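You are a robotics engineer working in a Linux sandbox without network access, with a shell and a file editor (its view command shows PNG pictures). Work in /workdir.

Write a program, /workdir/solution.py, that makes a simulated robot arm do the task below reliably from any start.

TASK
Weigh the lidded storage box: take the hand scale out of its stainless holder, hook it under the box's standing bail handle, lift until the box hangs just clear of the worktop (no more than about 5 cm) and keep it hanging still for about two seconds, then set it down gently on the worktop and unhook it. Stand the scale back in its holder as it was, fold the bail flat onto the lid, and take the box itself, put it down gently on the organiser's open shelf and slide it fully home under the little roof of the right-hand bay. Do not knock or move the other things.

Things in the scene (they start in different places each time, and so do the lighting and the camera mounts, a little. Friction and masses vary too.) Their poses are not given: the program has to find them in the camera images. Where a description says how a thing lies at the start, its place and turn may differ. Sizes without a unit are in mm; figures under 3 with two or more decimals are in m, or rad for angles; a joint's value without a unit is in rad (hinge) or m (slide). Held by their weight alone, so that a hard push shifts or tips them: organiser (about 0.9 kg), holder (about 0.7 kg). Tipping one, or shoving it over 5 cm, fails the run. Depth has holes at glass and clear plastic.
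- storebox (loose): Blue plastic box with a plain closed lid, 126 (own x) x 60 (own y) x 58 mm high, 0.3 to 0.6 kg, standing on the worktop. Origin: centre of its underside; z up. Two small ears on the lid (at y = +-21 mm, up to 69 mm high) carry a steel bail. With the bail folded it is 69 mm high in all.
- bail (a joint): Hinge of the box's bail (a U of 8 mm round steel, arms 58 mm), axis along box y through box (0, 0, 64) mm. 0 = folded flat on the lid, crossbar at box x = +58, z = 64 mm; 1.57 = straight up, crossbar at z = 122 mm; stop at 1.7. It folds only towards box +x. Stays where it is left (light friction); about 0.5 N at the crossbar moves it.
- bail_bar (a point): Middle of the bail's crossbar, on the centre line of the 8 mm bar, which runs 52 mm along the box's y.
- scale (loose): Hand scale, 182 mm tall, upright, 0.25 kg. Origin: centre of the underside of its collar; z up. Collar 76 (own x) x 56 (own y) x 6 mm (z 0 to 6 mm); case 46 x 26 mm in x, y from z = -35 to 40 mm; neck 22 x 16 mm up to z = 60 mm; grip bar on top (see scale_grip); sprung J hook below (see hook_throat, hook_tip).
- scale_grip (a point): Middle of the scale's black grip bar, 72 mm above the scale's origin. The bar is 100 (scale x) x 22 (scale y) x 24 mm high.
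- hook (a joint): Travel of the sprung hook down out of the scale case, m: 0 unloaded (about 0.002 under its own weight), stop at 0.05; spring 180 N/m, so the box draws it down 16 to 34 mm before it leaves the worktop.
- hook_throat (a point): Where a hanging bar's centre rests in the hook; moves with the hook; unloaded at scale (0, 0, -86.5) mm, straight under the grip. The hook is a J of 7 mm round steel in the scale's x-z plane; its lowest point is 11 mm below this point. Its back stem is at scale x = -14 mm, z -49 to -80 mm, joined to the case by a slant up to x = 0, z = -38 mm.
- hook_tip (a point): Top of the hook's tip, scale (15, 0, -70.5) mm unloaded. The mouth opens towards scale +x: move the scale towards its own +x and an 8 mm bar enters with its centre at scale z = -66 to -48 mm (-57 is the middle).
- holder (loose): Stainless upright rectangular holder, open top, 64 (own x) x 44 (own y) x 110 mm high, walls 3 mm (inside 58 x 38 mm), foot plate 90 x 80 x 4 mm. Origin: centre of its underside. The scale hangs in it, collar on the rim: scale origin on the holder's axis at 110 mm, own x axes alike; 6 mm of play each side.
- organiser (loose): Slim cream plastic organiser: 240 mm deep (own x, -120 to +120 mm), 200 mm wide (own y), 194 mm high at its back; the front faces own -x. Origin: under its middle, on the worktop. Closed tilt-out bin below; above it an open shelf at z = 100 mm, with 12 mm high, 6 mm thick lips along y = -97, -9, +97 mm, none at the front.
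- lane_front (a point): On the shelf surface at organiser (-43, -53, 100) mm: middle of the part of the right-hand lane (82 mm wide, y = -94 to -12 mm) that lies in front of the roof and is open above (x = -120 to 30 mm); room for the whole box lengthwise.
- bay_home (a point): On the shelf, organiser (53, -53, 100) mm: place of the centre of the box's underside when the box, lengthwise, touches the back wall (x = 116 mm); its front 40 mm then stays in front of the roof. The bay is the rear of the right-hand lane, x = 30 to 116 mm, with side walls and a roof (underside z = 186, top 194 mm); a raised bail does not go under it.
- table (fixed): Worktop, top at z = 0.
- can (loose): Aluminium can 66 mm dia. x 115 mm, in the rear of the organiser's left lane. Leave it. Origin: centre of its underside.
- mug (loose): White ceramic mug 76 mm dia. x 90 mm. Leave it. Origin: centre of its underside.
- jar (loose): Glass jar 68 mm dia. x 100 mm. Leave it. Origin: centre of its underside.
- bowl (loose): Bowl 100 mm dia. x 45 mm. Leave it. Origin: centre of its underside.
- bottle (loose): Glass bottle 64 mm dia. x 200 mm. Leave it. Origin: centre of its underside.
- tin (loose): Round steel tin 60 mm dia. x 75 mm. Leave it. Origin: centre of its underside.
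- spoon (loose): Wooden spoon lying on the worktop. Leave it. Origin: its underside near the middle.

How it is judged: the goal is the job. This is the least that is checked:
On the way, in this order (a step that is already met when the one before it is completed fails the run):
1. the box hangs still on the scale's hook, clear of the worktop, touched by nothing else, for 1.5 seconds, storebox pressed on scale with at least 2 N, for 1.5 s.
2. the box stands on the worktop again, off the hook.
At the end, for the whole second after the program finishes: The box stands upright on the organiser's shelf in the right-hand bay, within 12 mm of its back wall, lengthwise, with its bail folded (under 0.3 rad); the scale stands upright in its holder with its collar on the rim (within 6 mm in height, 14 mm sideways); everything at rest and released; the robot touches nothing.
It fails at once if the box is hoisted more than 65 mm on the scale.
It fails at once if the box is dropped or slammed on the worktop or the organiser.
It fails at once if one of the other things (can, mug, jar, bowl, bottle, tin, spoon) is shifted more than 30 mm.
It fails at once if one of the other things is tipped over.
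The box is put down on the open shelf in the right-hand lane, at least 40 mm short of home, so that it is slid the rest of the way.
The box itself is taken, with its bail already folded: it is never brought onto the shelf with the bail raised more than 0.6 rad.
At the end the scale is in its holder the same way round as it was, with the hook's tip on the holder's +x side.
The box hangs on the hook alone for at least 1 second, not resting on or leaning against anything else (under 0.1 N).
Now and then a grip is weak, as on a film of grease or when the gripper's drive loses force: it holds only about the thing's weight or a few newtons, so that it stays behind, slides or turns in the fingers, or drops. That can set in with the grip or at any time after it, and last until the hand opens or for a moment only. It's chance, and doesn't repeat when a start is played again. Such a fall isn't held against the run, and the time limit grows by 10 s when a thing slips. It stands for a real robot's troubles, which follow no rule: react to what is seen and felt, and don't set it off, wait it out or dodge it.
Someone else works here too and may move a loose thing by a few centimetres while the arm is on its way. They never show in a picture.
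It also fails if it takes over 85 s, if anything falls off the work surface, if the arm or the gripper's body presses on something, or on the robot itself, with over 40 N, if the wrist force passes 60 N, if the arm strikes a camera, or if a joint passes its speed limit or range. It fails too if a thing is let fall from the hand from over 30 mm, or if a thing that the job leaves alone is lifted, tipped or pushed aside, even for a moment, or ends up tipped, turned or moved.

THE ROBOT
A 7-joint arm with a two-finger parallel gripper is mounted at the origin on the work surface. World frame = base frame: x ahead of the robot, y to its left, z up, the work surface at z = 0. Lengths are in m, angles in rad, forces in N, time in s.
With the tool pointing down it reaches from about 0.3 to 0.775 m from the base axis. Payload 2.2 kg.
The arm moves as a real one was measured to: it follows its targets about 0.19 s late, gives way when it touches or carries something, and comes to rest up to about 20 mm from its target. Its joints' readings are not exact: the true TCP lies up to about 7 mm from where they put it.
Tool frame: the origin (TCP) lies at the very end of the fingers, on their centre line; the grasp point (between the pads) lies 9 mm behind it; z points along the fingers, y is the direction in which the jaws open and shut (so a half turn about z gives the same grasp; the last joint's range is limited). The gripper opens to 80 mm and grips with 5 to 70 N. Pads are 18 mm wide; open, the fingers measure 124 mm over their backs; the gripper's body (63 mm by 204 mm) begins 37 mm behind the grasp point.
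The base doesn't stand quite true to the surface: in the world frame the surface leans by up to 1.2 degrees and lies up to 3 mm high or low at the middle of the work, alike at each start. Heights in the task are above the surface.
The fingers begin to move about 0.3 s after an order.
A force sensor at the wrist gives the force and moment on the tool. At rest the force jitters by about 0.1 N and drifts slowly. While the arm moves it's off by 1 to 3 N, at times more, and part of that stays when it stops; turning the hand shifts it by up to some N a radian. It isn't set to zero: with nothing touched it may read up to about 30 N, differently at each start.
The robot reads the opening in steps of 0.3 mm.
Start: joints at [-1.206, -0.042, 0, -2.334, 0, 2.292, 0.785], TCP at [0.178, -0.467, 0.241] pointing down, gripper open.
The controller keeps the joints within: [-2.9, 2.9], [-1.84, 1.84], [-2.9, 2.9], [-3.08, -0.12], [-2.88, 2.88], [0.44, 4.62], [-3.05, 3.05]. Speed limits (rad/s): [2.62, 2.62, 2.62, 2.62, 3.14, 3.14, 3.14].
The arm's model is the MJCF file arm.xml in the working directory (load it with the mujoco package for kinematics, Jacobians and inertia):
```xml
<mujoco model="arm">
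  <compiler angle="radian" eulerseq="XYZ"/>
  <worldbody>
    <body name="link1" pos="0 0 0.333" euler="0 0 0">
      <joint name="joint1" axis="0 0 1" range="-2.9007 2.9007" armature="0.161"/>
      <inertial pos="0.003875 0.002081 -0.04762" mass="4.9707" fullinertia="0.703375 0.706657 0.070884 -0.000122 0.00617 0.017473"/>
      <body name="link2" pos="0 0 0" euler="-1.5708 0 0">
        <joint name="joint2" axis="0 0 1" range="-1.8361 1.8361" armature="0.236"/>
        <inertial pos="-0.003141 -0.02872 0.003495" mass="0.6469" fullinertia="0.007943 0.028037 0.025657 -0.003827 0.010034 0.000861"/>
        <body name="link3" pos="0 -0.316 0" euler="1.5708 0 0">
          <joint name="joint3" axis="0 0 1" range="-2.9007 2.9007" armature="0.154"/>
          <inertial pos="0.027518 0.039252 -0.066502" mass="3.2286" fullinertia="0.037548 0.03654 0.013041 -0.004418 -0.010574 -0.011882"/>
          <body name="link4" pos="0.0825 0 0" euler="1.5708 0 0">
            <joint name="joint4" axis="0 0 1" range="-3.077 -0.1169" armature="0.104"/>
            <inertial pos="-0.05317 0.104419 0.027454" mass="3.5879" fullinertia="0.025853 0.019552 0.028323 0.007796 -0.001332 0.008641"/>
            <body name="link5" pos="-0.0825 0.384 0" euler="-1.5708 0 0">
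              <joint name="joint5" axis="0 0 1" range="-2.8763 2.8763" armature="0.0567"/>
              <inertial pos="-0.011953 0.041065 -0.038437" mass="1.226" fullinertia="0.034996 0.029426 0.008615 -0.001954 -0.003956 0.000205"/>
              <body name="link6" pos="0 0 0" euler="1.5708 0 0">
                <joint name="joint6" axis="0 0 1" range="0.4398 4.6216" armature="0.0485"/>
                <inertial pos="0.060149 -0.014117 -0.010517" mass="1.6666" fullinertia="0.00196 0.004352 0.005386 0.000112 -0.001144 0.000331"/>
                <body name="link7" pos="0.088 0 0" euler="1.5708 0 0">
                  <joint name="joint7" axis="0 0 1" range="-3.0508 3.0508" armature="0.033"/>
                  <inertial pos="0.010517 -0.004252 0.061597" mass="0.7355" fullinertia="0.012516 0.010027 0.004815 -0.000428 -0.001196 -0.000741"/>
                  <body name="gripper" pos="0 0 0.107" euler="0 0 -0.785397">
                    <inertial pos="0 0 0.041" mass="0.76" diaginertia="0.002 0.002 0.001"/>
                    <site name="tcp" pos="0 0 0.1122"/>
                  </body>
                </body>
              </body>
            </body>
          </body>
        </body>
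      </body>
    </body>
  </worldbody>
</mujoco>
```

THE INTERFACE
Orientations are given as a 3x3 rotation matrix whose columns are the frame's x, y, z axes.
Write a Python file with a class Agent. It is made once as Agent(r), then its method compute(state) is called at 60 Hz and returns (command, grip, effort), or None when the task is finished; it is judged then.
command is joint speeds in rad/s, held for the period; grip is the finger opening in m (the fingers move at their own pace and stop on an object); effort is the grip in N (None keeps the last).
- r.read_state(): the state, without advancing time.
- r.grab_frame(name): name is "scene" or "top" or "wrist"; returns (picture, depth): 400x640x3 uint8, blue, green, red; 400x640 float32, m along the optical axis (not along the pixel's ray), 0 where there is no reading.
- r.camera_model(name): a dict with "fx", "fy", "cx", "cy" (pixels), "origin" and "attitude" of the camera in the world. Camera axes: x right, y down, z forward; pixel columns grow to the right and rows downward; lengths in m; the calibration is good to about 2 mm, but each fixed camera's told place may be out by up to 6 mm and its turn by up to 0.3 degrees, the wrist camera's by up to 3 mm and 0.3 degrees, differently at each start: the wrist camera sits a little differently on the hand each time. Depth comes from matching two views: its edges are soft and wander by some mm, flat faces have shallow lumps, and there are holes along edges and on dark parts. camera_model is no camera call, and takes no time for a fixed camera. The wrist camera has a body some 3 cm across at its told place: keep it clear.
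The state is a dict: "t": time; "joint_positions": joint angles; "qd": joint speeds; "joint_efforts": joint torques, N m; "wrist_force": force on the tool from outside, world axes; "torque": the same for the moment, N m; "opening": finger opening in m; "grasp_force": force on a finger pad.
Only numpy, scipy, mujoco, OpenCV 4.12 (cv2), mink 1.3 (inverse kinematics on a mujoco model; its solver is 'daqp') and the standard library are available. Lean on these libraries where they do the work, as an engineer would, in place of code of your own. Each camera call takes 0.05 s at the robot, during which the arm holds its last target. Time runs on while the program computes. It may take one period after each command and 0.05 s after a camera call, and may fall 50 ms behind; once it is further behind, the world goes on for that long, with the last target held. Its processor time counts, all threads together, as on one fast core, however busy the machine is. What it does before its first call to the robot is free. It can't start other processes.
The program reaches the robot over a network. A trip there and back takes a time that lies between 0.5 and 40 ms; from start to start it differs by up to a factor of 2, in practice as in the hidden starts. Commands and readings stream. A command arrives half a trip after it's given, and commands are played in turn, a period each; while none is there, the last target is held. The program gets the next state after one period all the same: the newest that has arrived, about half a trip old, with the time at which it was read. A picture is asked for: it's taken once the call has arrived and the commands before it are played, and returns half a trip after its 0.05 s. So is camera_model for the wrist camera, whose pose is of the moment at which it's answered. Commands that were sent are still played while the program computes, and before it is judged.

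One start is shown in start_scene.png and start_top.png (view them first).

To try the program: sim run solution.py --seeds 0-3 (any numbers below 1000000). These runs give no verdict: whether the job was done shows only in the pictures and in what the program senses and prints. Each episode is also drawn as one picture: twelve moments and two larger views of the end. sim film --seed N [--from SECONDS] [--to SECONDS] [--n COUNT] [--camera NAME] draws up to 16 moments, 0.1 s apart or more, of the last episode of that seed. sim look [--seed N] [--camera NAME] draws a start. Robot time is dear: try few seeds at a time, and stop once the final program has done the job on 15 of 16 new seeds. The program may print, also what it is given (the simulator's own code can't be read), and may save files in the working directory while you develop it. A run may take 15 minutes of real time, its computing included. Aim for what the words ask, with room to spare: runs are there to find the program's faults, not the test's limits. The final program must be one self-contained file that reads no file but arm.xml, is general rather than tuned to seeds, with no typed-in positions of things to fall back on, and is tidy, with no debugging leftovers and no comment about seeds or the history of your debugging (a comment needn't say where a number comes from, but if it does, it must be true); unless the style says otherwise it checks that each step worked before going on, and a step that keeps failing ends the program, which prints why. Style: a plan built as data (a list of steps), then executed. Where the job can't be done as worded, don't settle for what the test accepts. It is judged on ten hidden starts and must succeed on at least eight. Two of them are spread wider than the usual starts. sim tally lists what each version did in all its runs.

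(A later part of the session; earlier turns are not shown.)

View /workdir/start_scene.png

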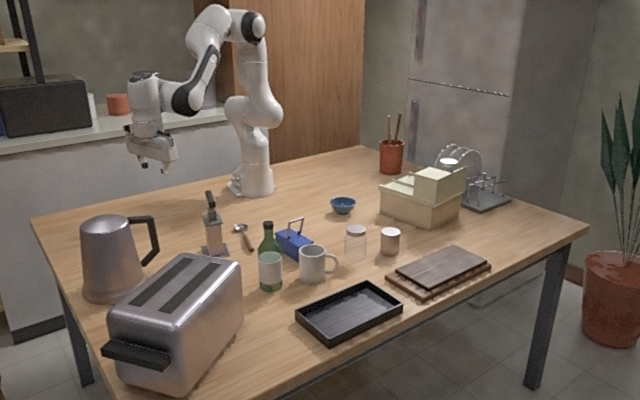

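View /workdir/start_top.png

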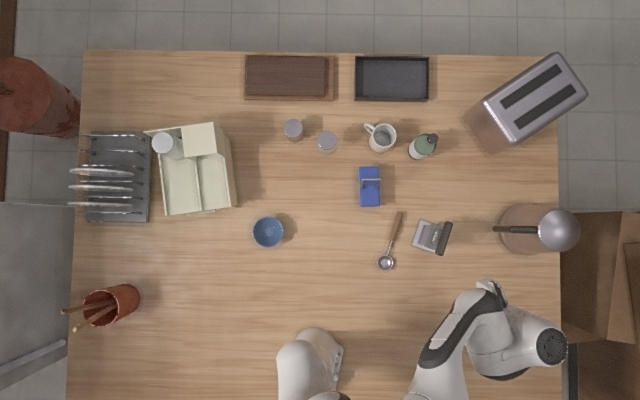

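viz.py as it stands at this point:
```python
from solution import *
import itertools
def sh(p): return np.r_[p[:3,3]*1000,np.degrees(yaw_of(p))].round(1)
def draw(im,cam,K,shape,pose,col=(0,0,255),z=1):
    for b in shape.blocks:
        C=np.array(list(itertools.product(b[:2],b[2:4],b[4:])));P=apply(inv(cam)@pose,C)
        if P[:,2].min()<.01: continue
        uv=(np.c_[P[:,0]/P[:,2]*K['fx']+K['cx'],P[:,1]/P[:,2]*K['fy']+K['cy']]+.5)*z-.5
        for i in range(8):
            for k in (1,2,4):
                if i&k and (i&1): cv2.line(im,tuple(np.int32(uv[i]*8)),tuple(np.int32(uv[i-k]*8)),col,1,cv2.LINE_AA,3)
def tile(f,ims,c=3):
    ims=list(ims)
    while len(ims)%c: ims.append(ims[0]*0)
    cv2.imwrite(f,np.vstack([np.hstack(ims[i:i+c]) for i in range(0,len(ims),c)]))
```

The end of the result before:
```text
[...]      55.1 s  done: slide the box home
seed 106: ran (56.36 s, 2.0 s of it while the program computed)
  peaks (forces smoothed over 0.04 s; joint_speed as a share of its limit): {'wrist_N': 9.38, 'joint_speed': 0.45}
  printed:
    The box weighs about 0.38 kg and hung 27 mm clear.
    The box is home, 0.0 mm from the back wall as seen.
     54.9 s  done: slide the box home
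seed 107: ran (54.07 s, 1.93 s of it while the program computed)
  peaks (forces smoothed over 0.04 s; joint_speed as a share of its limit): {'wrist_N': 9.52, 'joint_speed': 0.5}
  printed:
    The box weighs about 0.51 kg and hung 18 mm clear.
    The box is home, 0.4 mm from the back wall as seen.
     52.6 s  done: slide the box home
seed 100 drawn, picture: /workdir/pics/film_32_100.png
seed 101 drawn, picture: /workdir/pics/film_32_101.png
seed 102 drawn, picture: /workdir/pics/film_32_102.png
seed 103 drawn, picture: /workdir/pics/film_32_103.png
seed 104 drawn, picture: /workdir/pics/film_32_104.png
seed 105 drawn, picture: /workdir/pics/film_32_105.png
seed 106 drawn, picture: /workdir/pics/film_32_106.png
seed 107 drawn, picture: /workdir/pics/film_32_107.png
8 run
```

```bash
cd /workdir; sim run solution.py --seeds 108-115 | grep -v 'done: \(survey\|find\|hook\|take\|set\|put\|weigh\|fold\|return\)'; python3 - <<'E'
import cv2,glob,numpy as np
from viz import tile
for n,r in (('m.png',range(100,108)),('m2.png',range(108,116))):
    ims=[]
    for s in r:
        im=cv2.imread(glob.glob(f'pics/film_*_{s}.png')[0]);ims.append(cv2.resize(im[675:],None,fx=.8,fy=.8,interpolation=cv2.INTER_AREA))
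    tile(n,ims,2)
E
```

View /workdir/m.png

View /workdir/m2.png

```text
seed 108: ran (55.44 s, 2.02 s of it while the program computed)
  peaks (forces smoothed over 0.04 s; joint_speed as a share of its limit): {'wrist_N': 8.64, 'joint_speed': 0.51}; upsets: ['storebox was moved 27 mm at 10.2 s']
  printed:
    The box weighs about 0.49 kg and hung 21 mm clear.
    The box is home, 0.1 mm from the back wall as seen.
     54.0 s  done: slide the box home
seed 109: ran (57.03 s, 2.18 s of it while the program computed)
  peaks (forces smoothed over 0.04 s; joint_speed as a share of its limit): {'wrist_N': 8.52, 'joint_speed': 0.43}
  printed:
    The box weighs about 0.44 kg and hung 26 mm clear.
    The box is home, 0.1 mm from the back wall as seen.
     55.6 s  done: slide the box home
seed 110: ran (58.38 s, 1.93 s of it while the program computed)
  peaks (forces smoothed over 0.04 s; joint_speed as a share of its limit): {'wrist_N': 9.71, 'joint_speed': 0.48}
  printed:
    The box weighs about 0.63 kg and hung 16 mm clear.
    The box is home, 0.3 mm from the back wall as seen.
     57.0 s  done: slide the box home
seed 111: ran (55.6 s, 2.22 s of it while the program computed)
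  peaks (forces smoothed over 0.04 s; joint_speed as a share of its limit): {'wrist_N': 8.61, 'joint_speed': 0.44}
  printed:
    The box weighs about 0.54 kg and hung 21 mm clear.
    The box is home, 0.3 mm from the back wall as seen.
     54.2 s  done: slide the box home
seed 112: ran (54.8 s, 2.08 s of it while the program computed)
  peaks (forces smoothed over 0.04 s; joint_speed as a share of its limit): {'wrist_N': 9.87, 'joint_speed': 0.54}
  printed:
    The box weighs about 0.39 kg and hung 24 mm clear.
    The box is home, 0.4 mm from the back wall as seen.
     53.4 s  done: slide the box home
seed 113: ran (57.74 s, 2.12 s of it while the program computed)
  peaks (forces smoothed over 0.04 s; joint_speed as a share of its limit): {'wrist_N': 8.1, 'joint_speed': 0.46}
  printed:
    The box weighs about 0.56 kg and hung 19 mm clear.
    The box is home, 0.3 mm from the back wall as seen.
     56.3 s  done: slide the box home
seed 114: ran (58.42 s, 2.33 s of it while the program computed)
  peaks (forces smoothed over 0.04 s; joint_speed as a share of its limit): {'wrist_N': 8.05, 'joint_speed': 0.71}
  printed:
    The box weighs about 0.36 kg and hung 26 mm clear.
    The box is home, 0.1 mm from the back wall as seen.
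     57.0 s  done: slide the box home
seed 115: ran (59.22 s, 1.46 s of it while the program computed)
  peaks (forces smoothed over 0.04 s; joint_speed as a share of its limit): {'wrist_N': 8.51, 'joint_speed': 0.51}
  printed:
    The box weighs about 0.46 kg and hung 23 mm clear.
    The box is home, 0.2 mm from the back wall as seen.
     57.8 s  done: slide the box home
seed 108 drawn, picture: /workdir/pics/film_40_108.png
seed 109 drawn, picture: /workdir/pics/film_40_109.png
seed 110 drawn, picture: /workdir/pics/film_40_110.png
seed 111 drawn, picture: /workdir/pics/film_40_111.png
seed 112 drawn, picture: /workdir/pics/film_40_112.png
seed 113 drawn, picture: /workdir/pics/film_40_113.png
seed 114 drawn, picture: /workdir/pics/film_40_114.png
seed 115 drawn, picture: /workdir/pics/film_40_115.png
8 run
```

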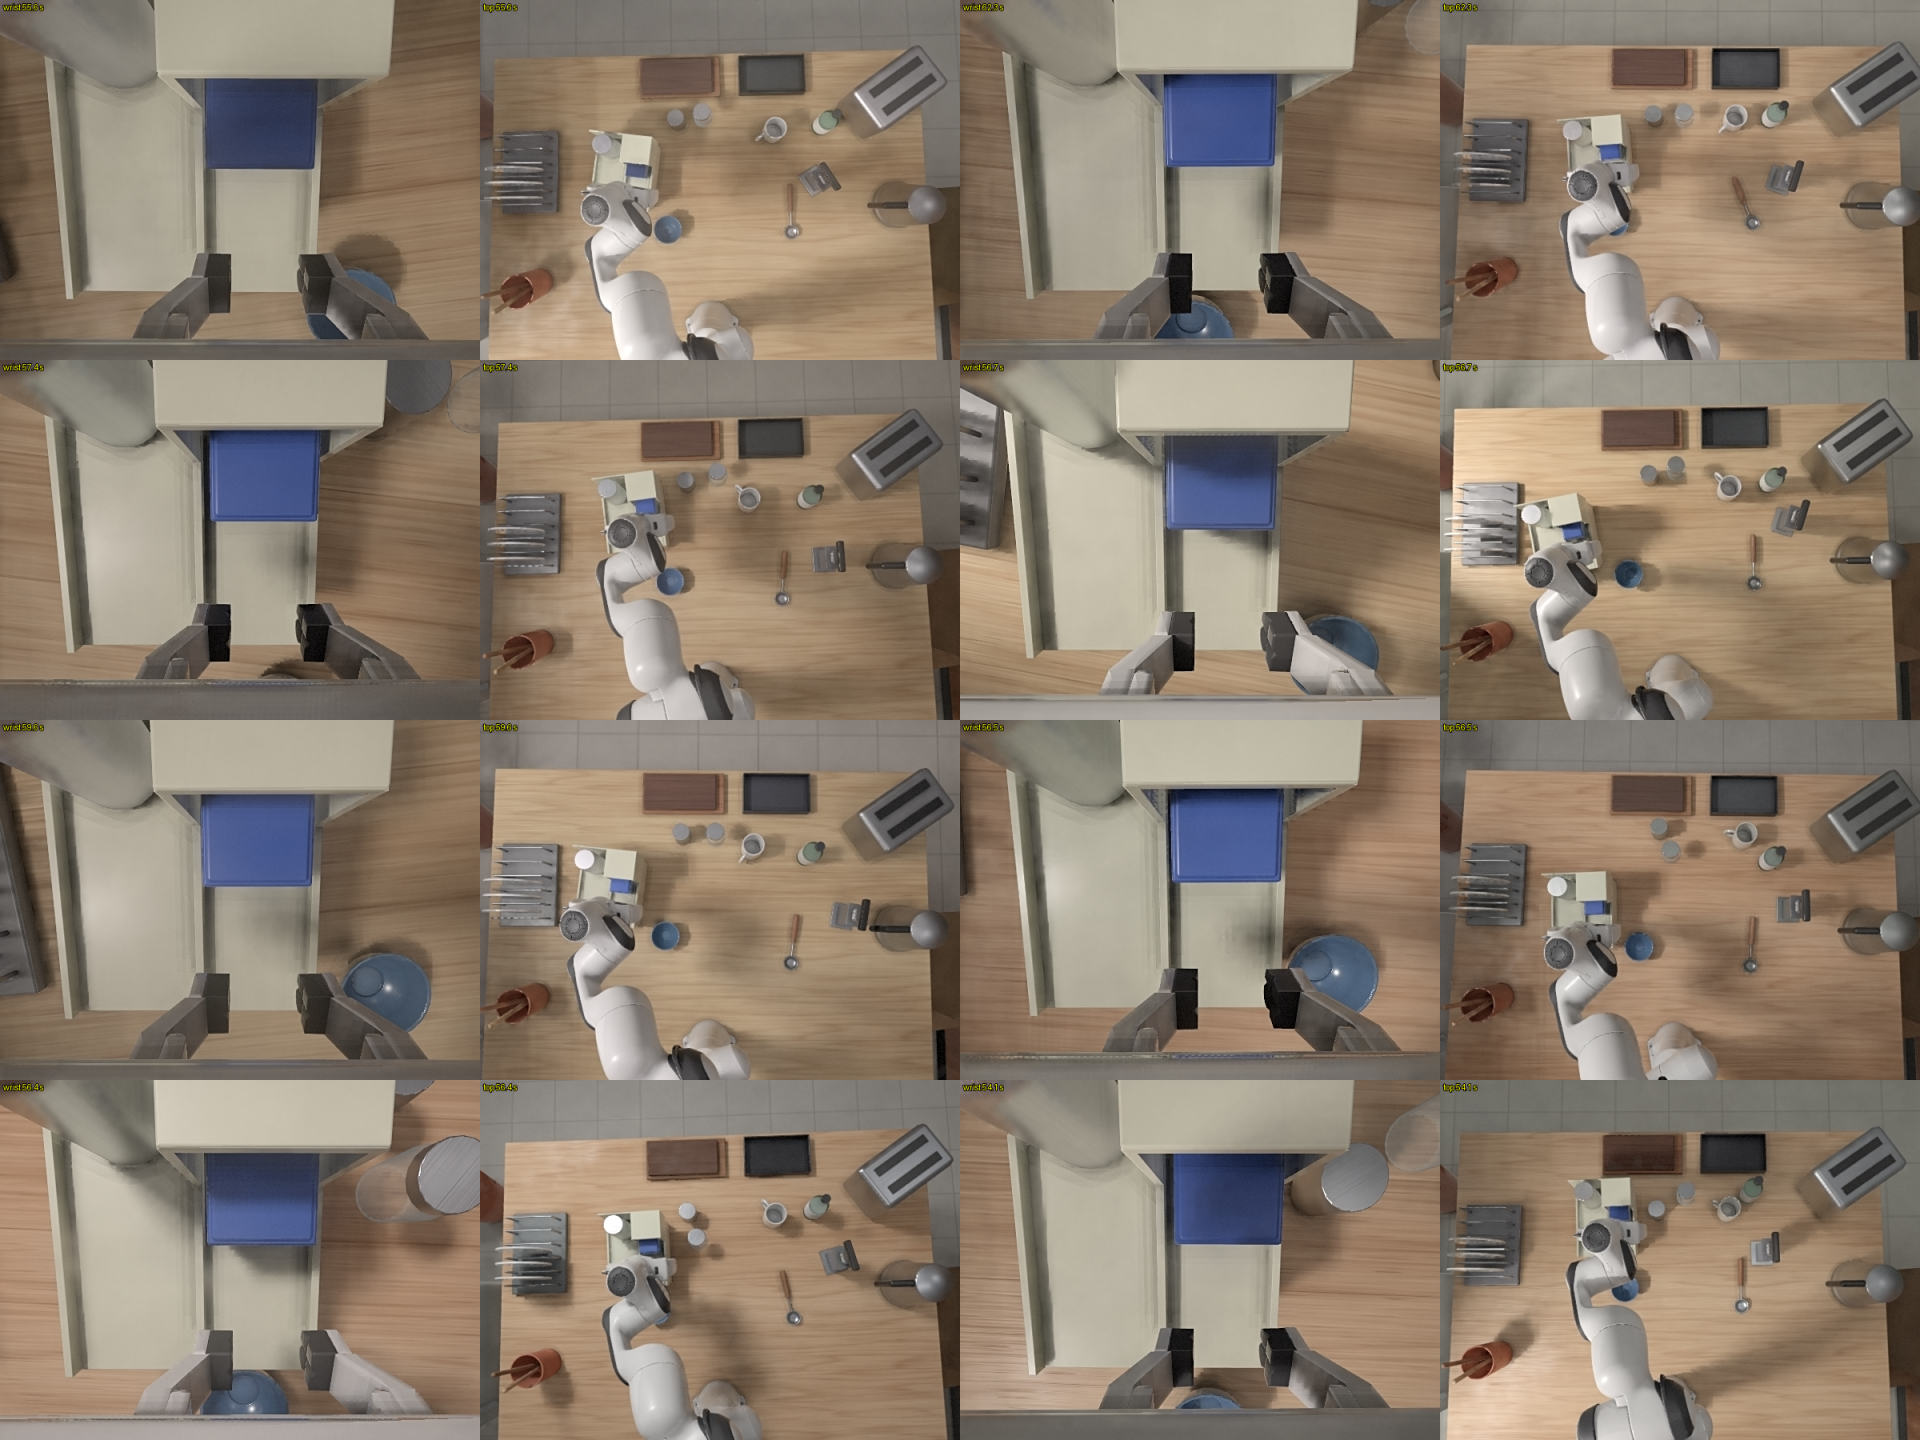

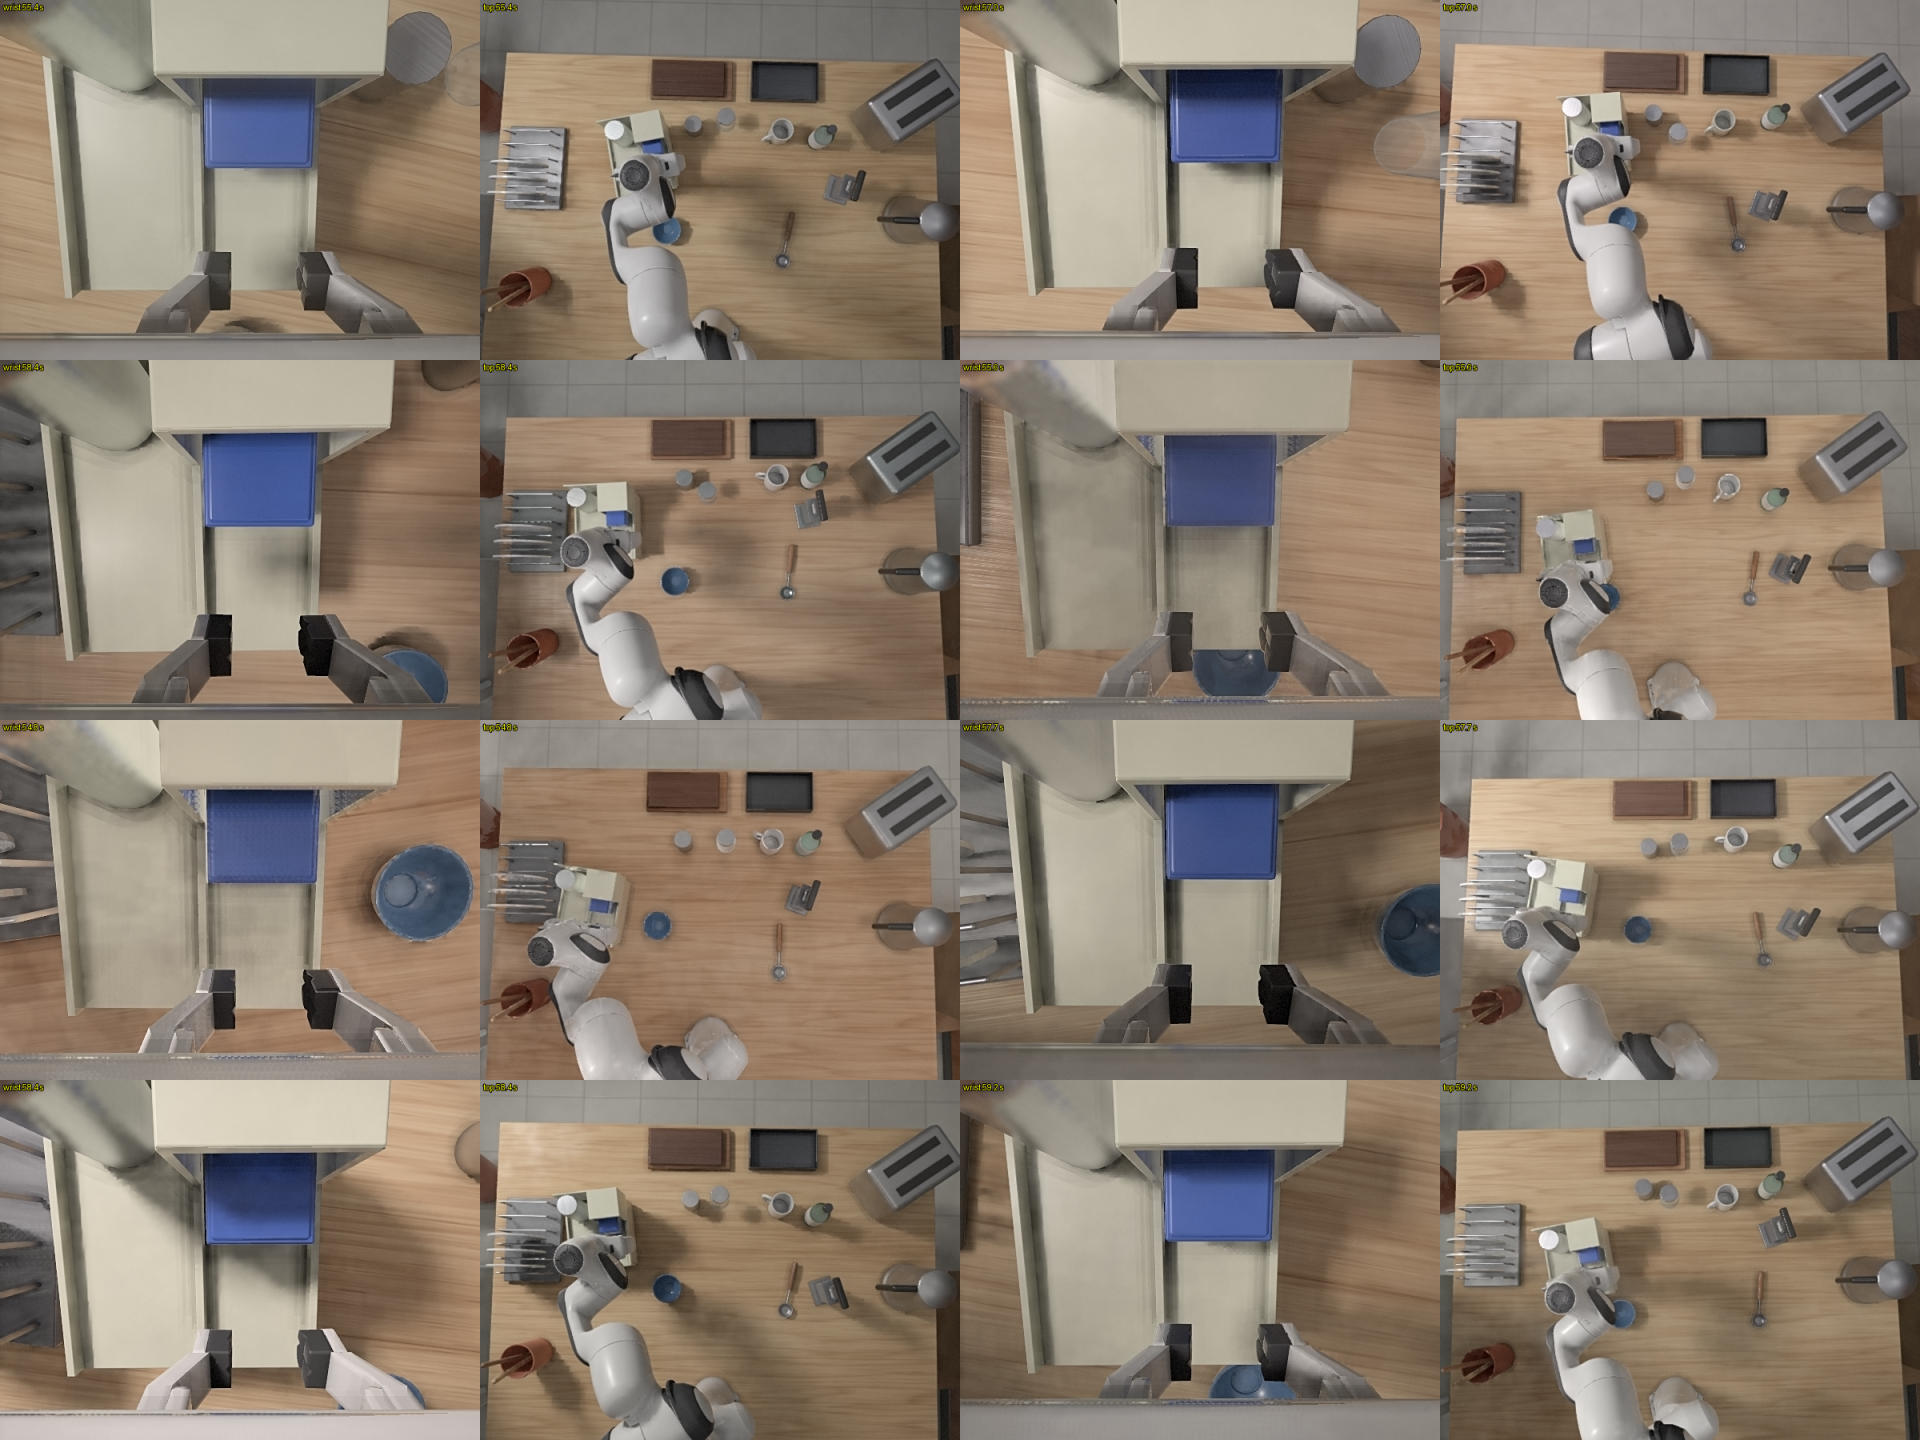

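```bash
cd /workdir; for s in $(seq 100 115); do f=$(sim look --seed $s --camera top | sed 's/picture: //'); cp $f d/s$s.png; done; python3 - <<'E'
import cv2,glob,numpy as np
from viz import tile
ims=[]
for s in range(100,116):
    e=cv2.imread(glob.glob(f'pics/film_*_{s}.png')[0])[675:,600:];a=cv2.imread(f'd/s{s}.png')
    h=e.shape[0];a=cv2.resize(a,(round(640*h/400),h));o=(a.shape[1]-600)//2;a=a[:,o:o+600]
    g=lambda x:cv2.cvtColor(x,cv2.COLOR_BGR2GRAY)
    ims.append(np.dstack([g(e),g(e),g(a)])[90:350,110:590])
tile('m.png',ims,4)
E
sim tally; grep -n -i 'seed\|debug\|pickle\|open(' solution.py; wc -l solution.py
```

View /workdir/m.png

```text
version 1, ex1.py: 2 runs, on seeds 0-1; peak wrist force 2 N, highest fall 0 mm, largest shift of a thing to be left alone 0 mm
version 2, dev.py: 1 runs, on seeds 1; peak wrist force 8 N, highest fall 0 mm, largest shift of a thing to be left alone 0 mm
version 3, dev.py: 1 runs, on seeds 1; peak wrist force 8 N, highest fall 0 mm, largest shift of a thing to be left alone 0 mm
version 4, dev.py: 4 runs, on seeds 2-5; peak wrist force 9 N, highest fall 0 mm, largest shift of a thing to be left alone 0 mm
version 5, dev.py: 4 runs, on seeds 5-8; peak wrist force 9 N, highest fall 0 mm, largest shift of a thing to be left alone 0 mm
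version 6, dev.py: 8 runs, on seeds 9-16; peak wrist force 10 N, highest fall 0 mm, largest shift of a thing to be left alone 1 mm
version 7, dev.py: 1 runs, on seeds 14; peak wrist force 10 N, highest fall 0 mm, largest shift of a thing to be left alone 0 mm
version 8, dev.py: 1 runs, on seeds 14; peak wrist force 33 N, highest fall 92 mm, largest shift of a thing to be left alone 0 mm
version 9, dev.py: 1 runs, on seeds 10; peak wrist force 9 N, highest fall 0 mm, largest shift of a thing to be left alone 0 mm
version 10, dev.py: 1 runs, on seeds 15; peak wrist force 9 N, highest fall 50 mm, largest shift of a thing to be left alone 0 mm
version 11, solution.py as it stands: 16 runs, on seeds 100-115; peak wrist force 11 N, highest fall 0 mm, largest shift of a thing to be left alone 0 mm
1119 solution.py
```

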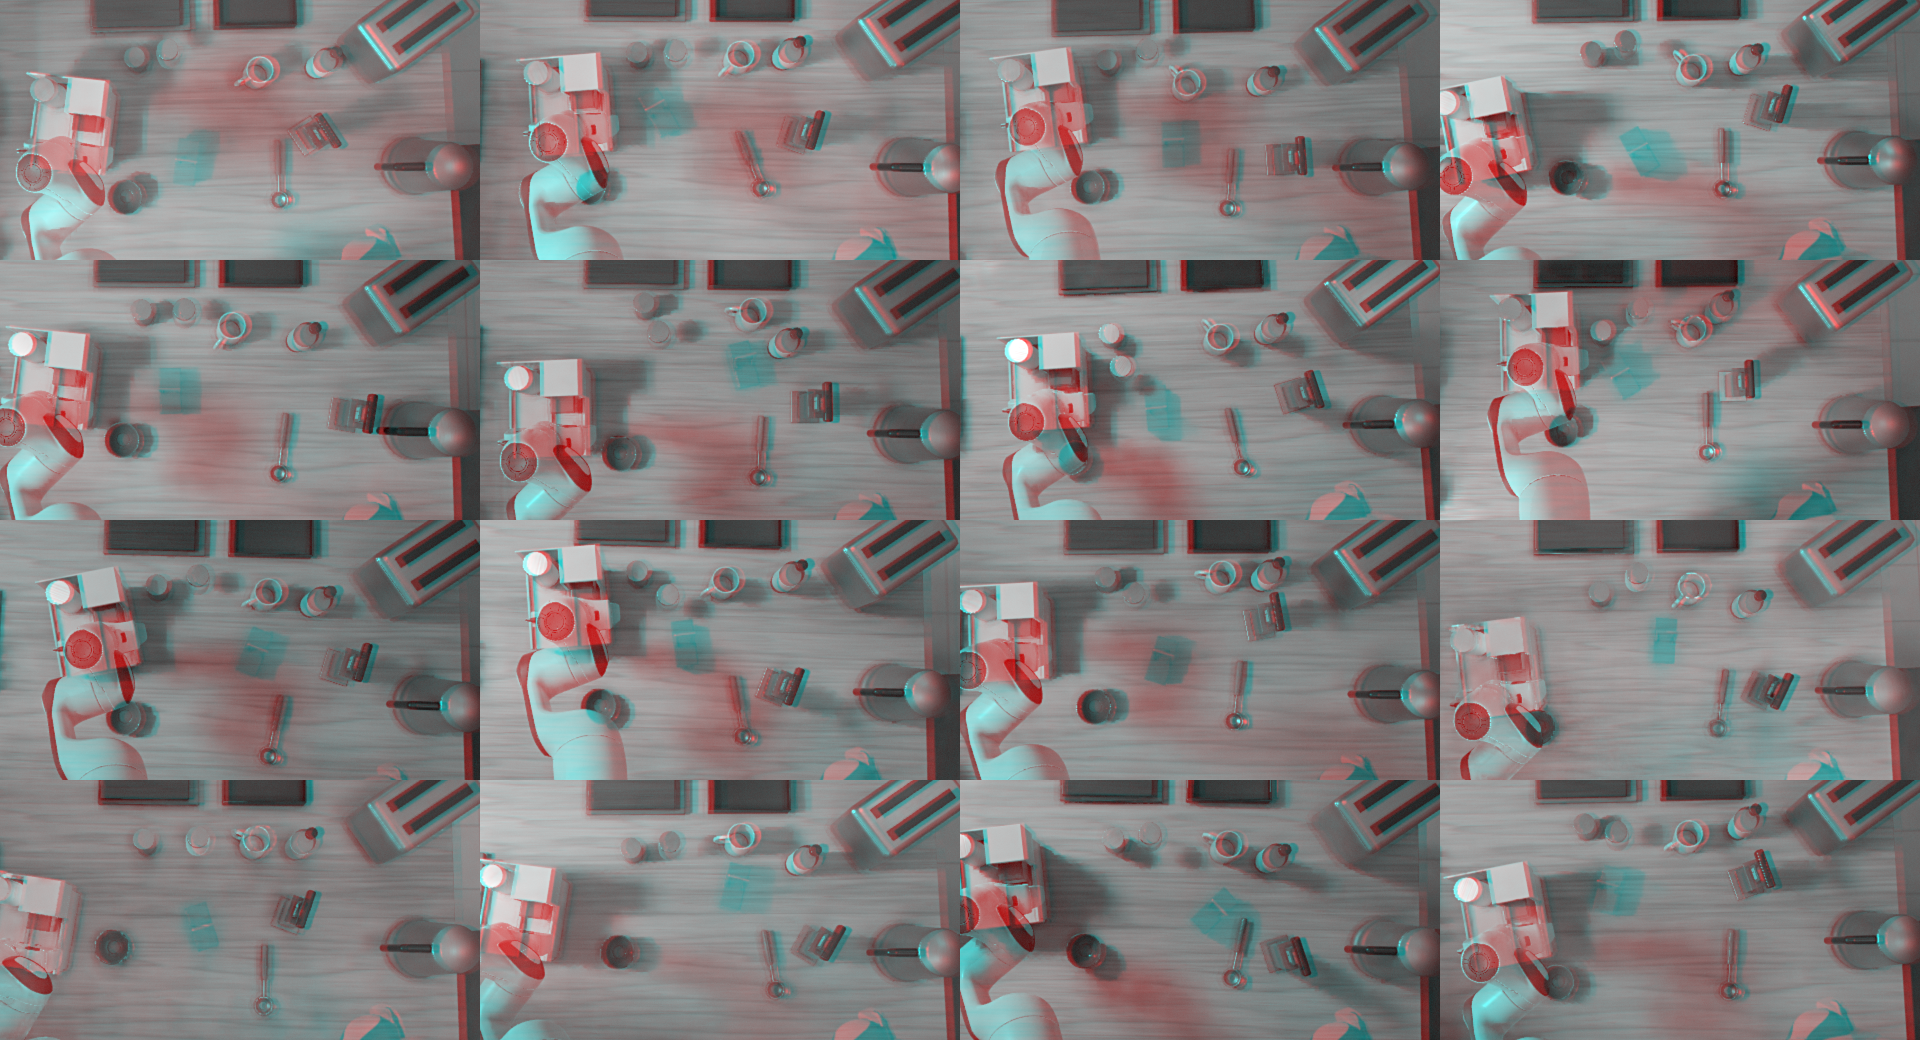

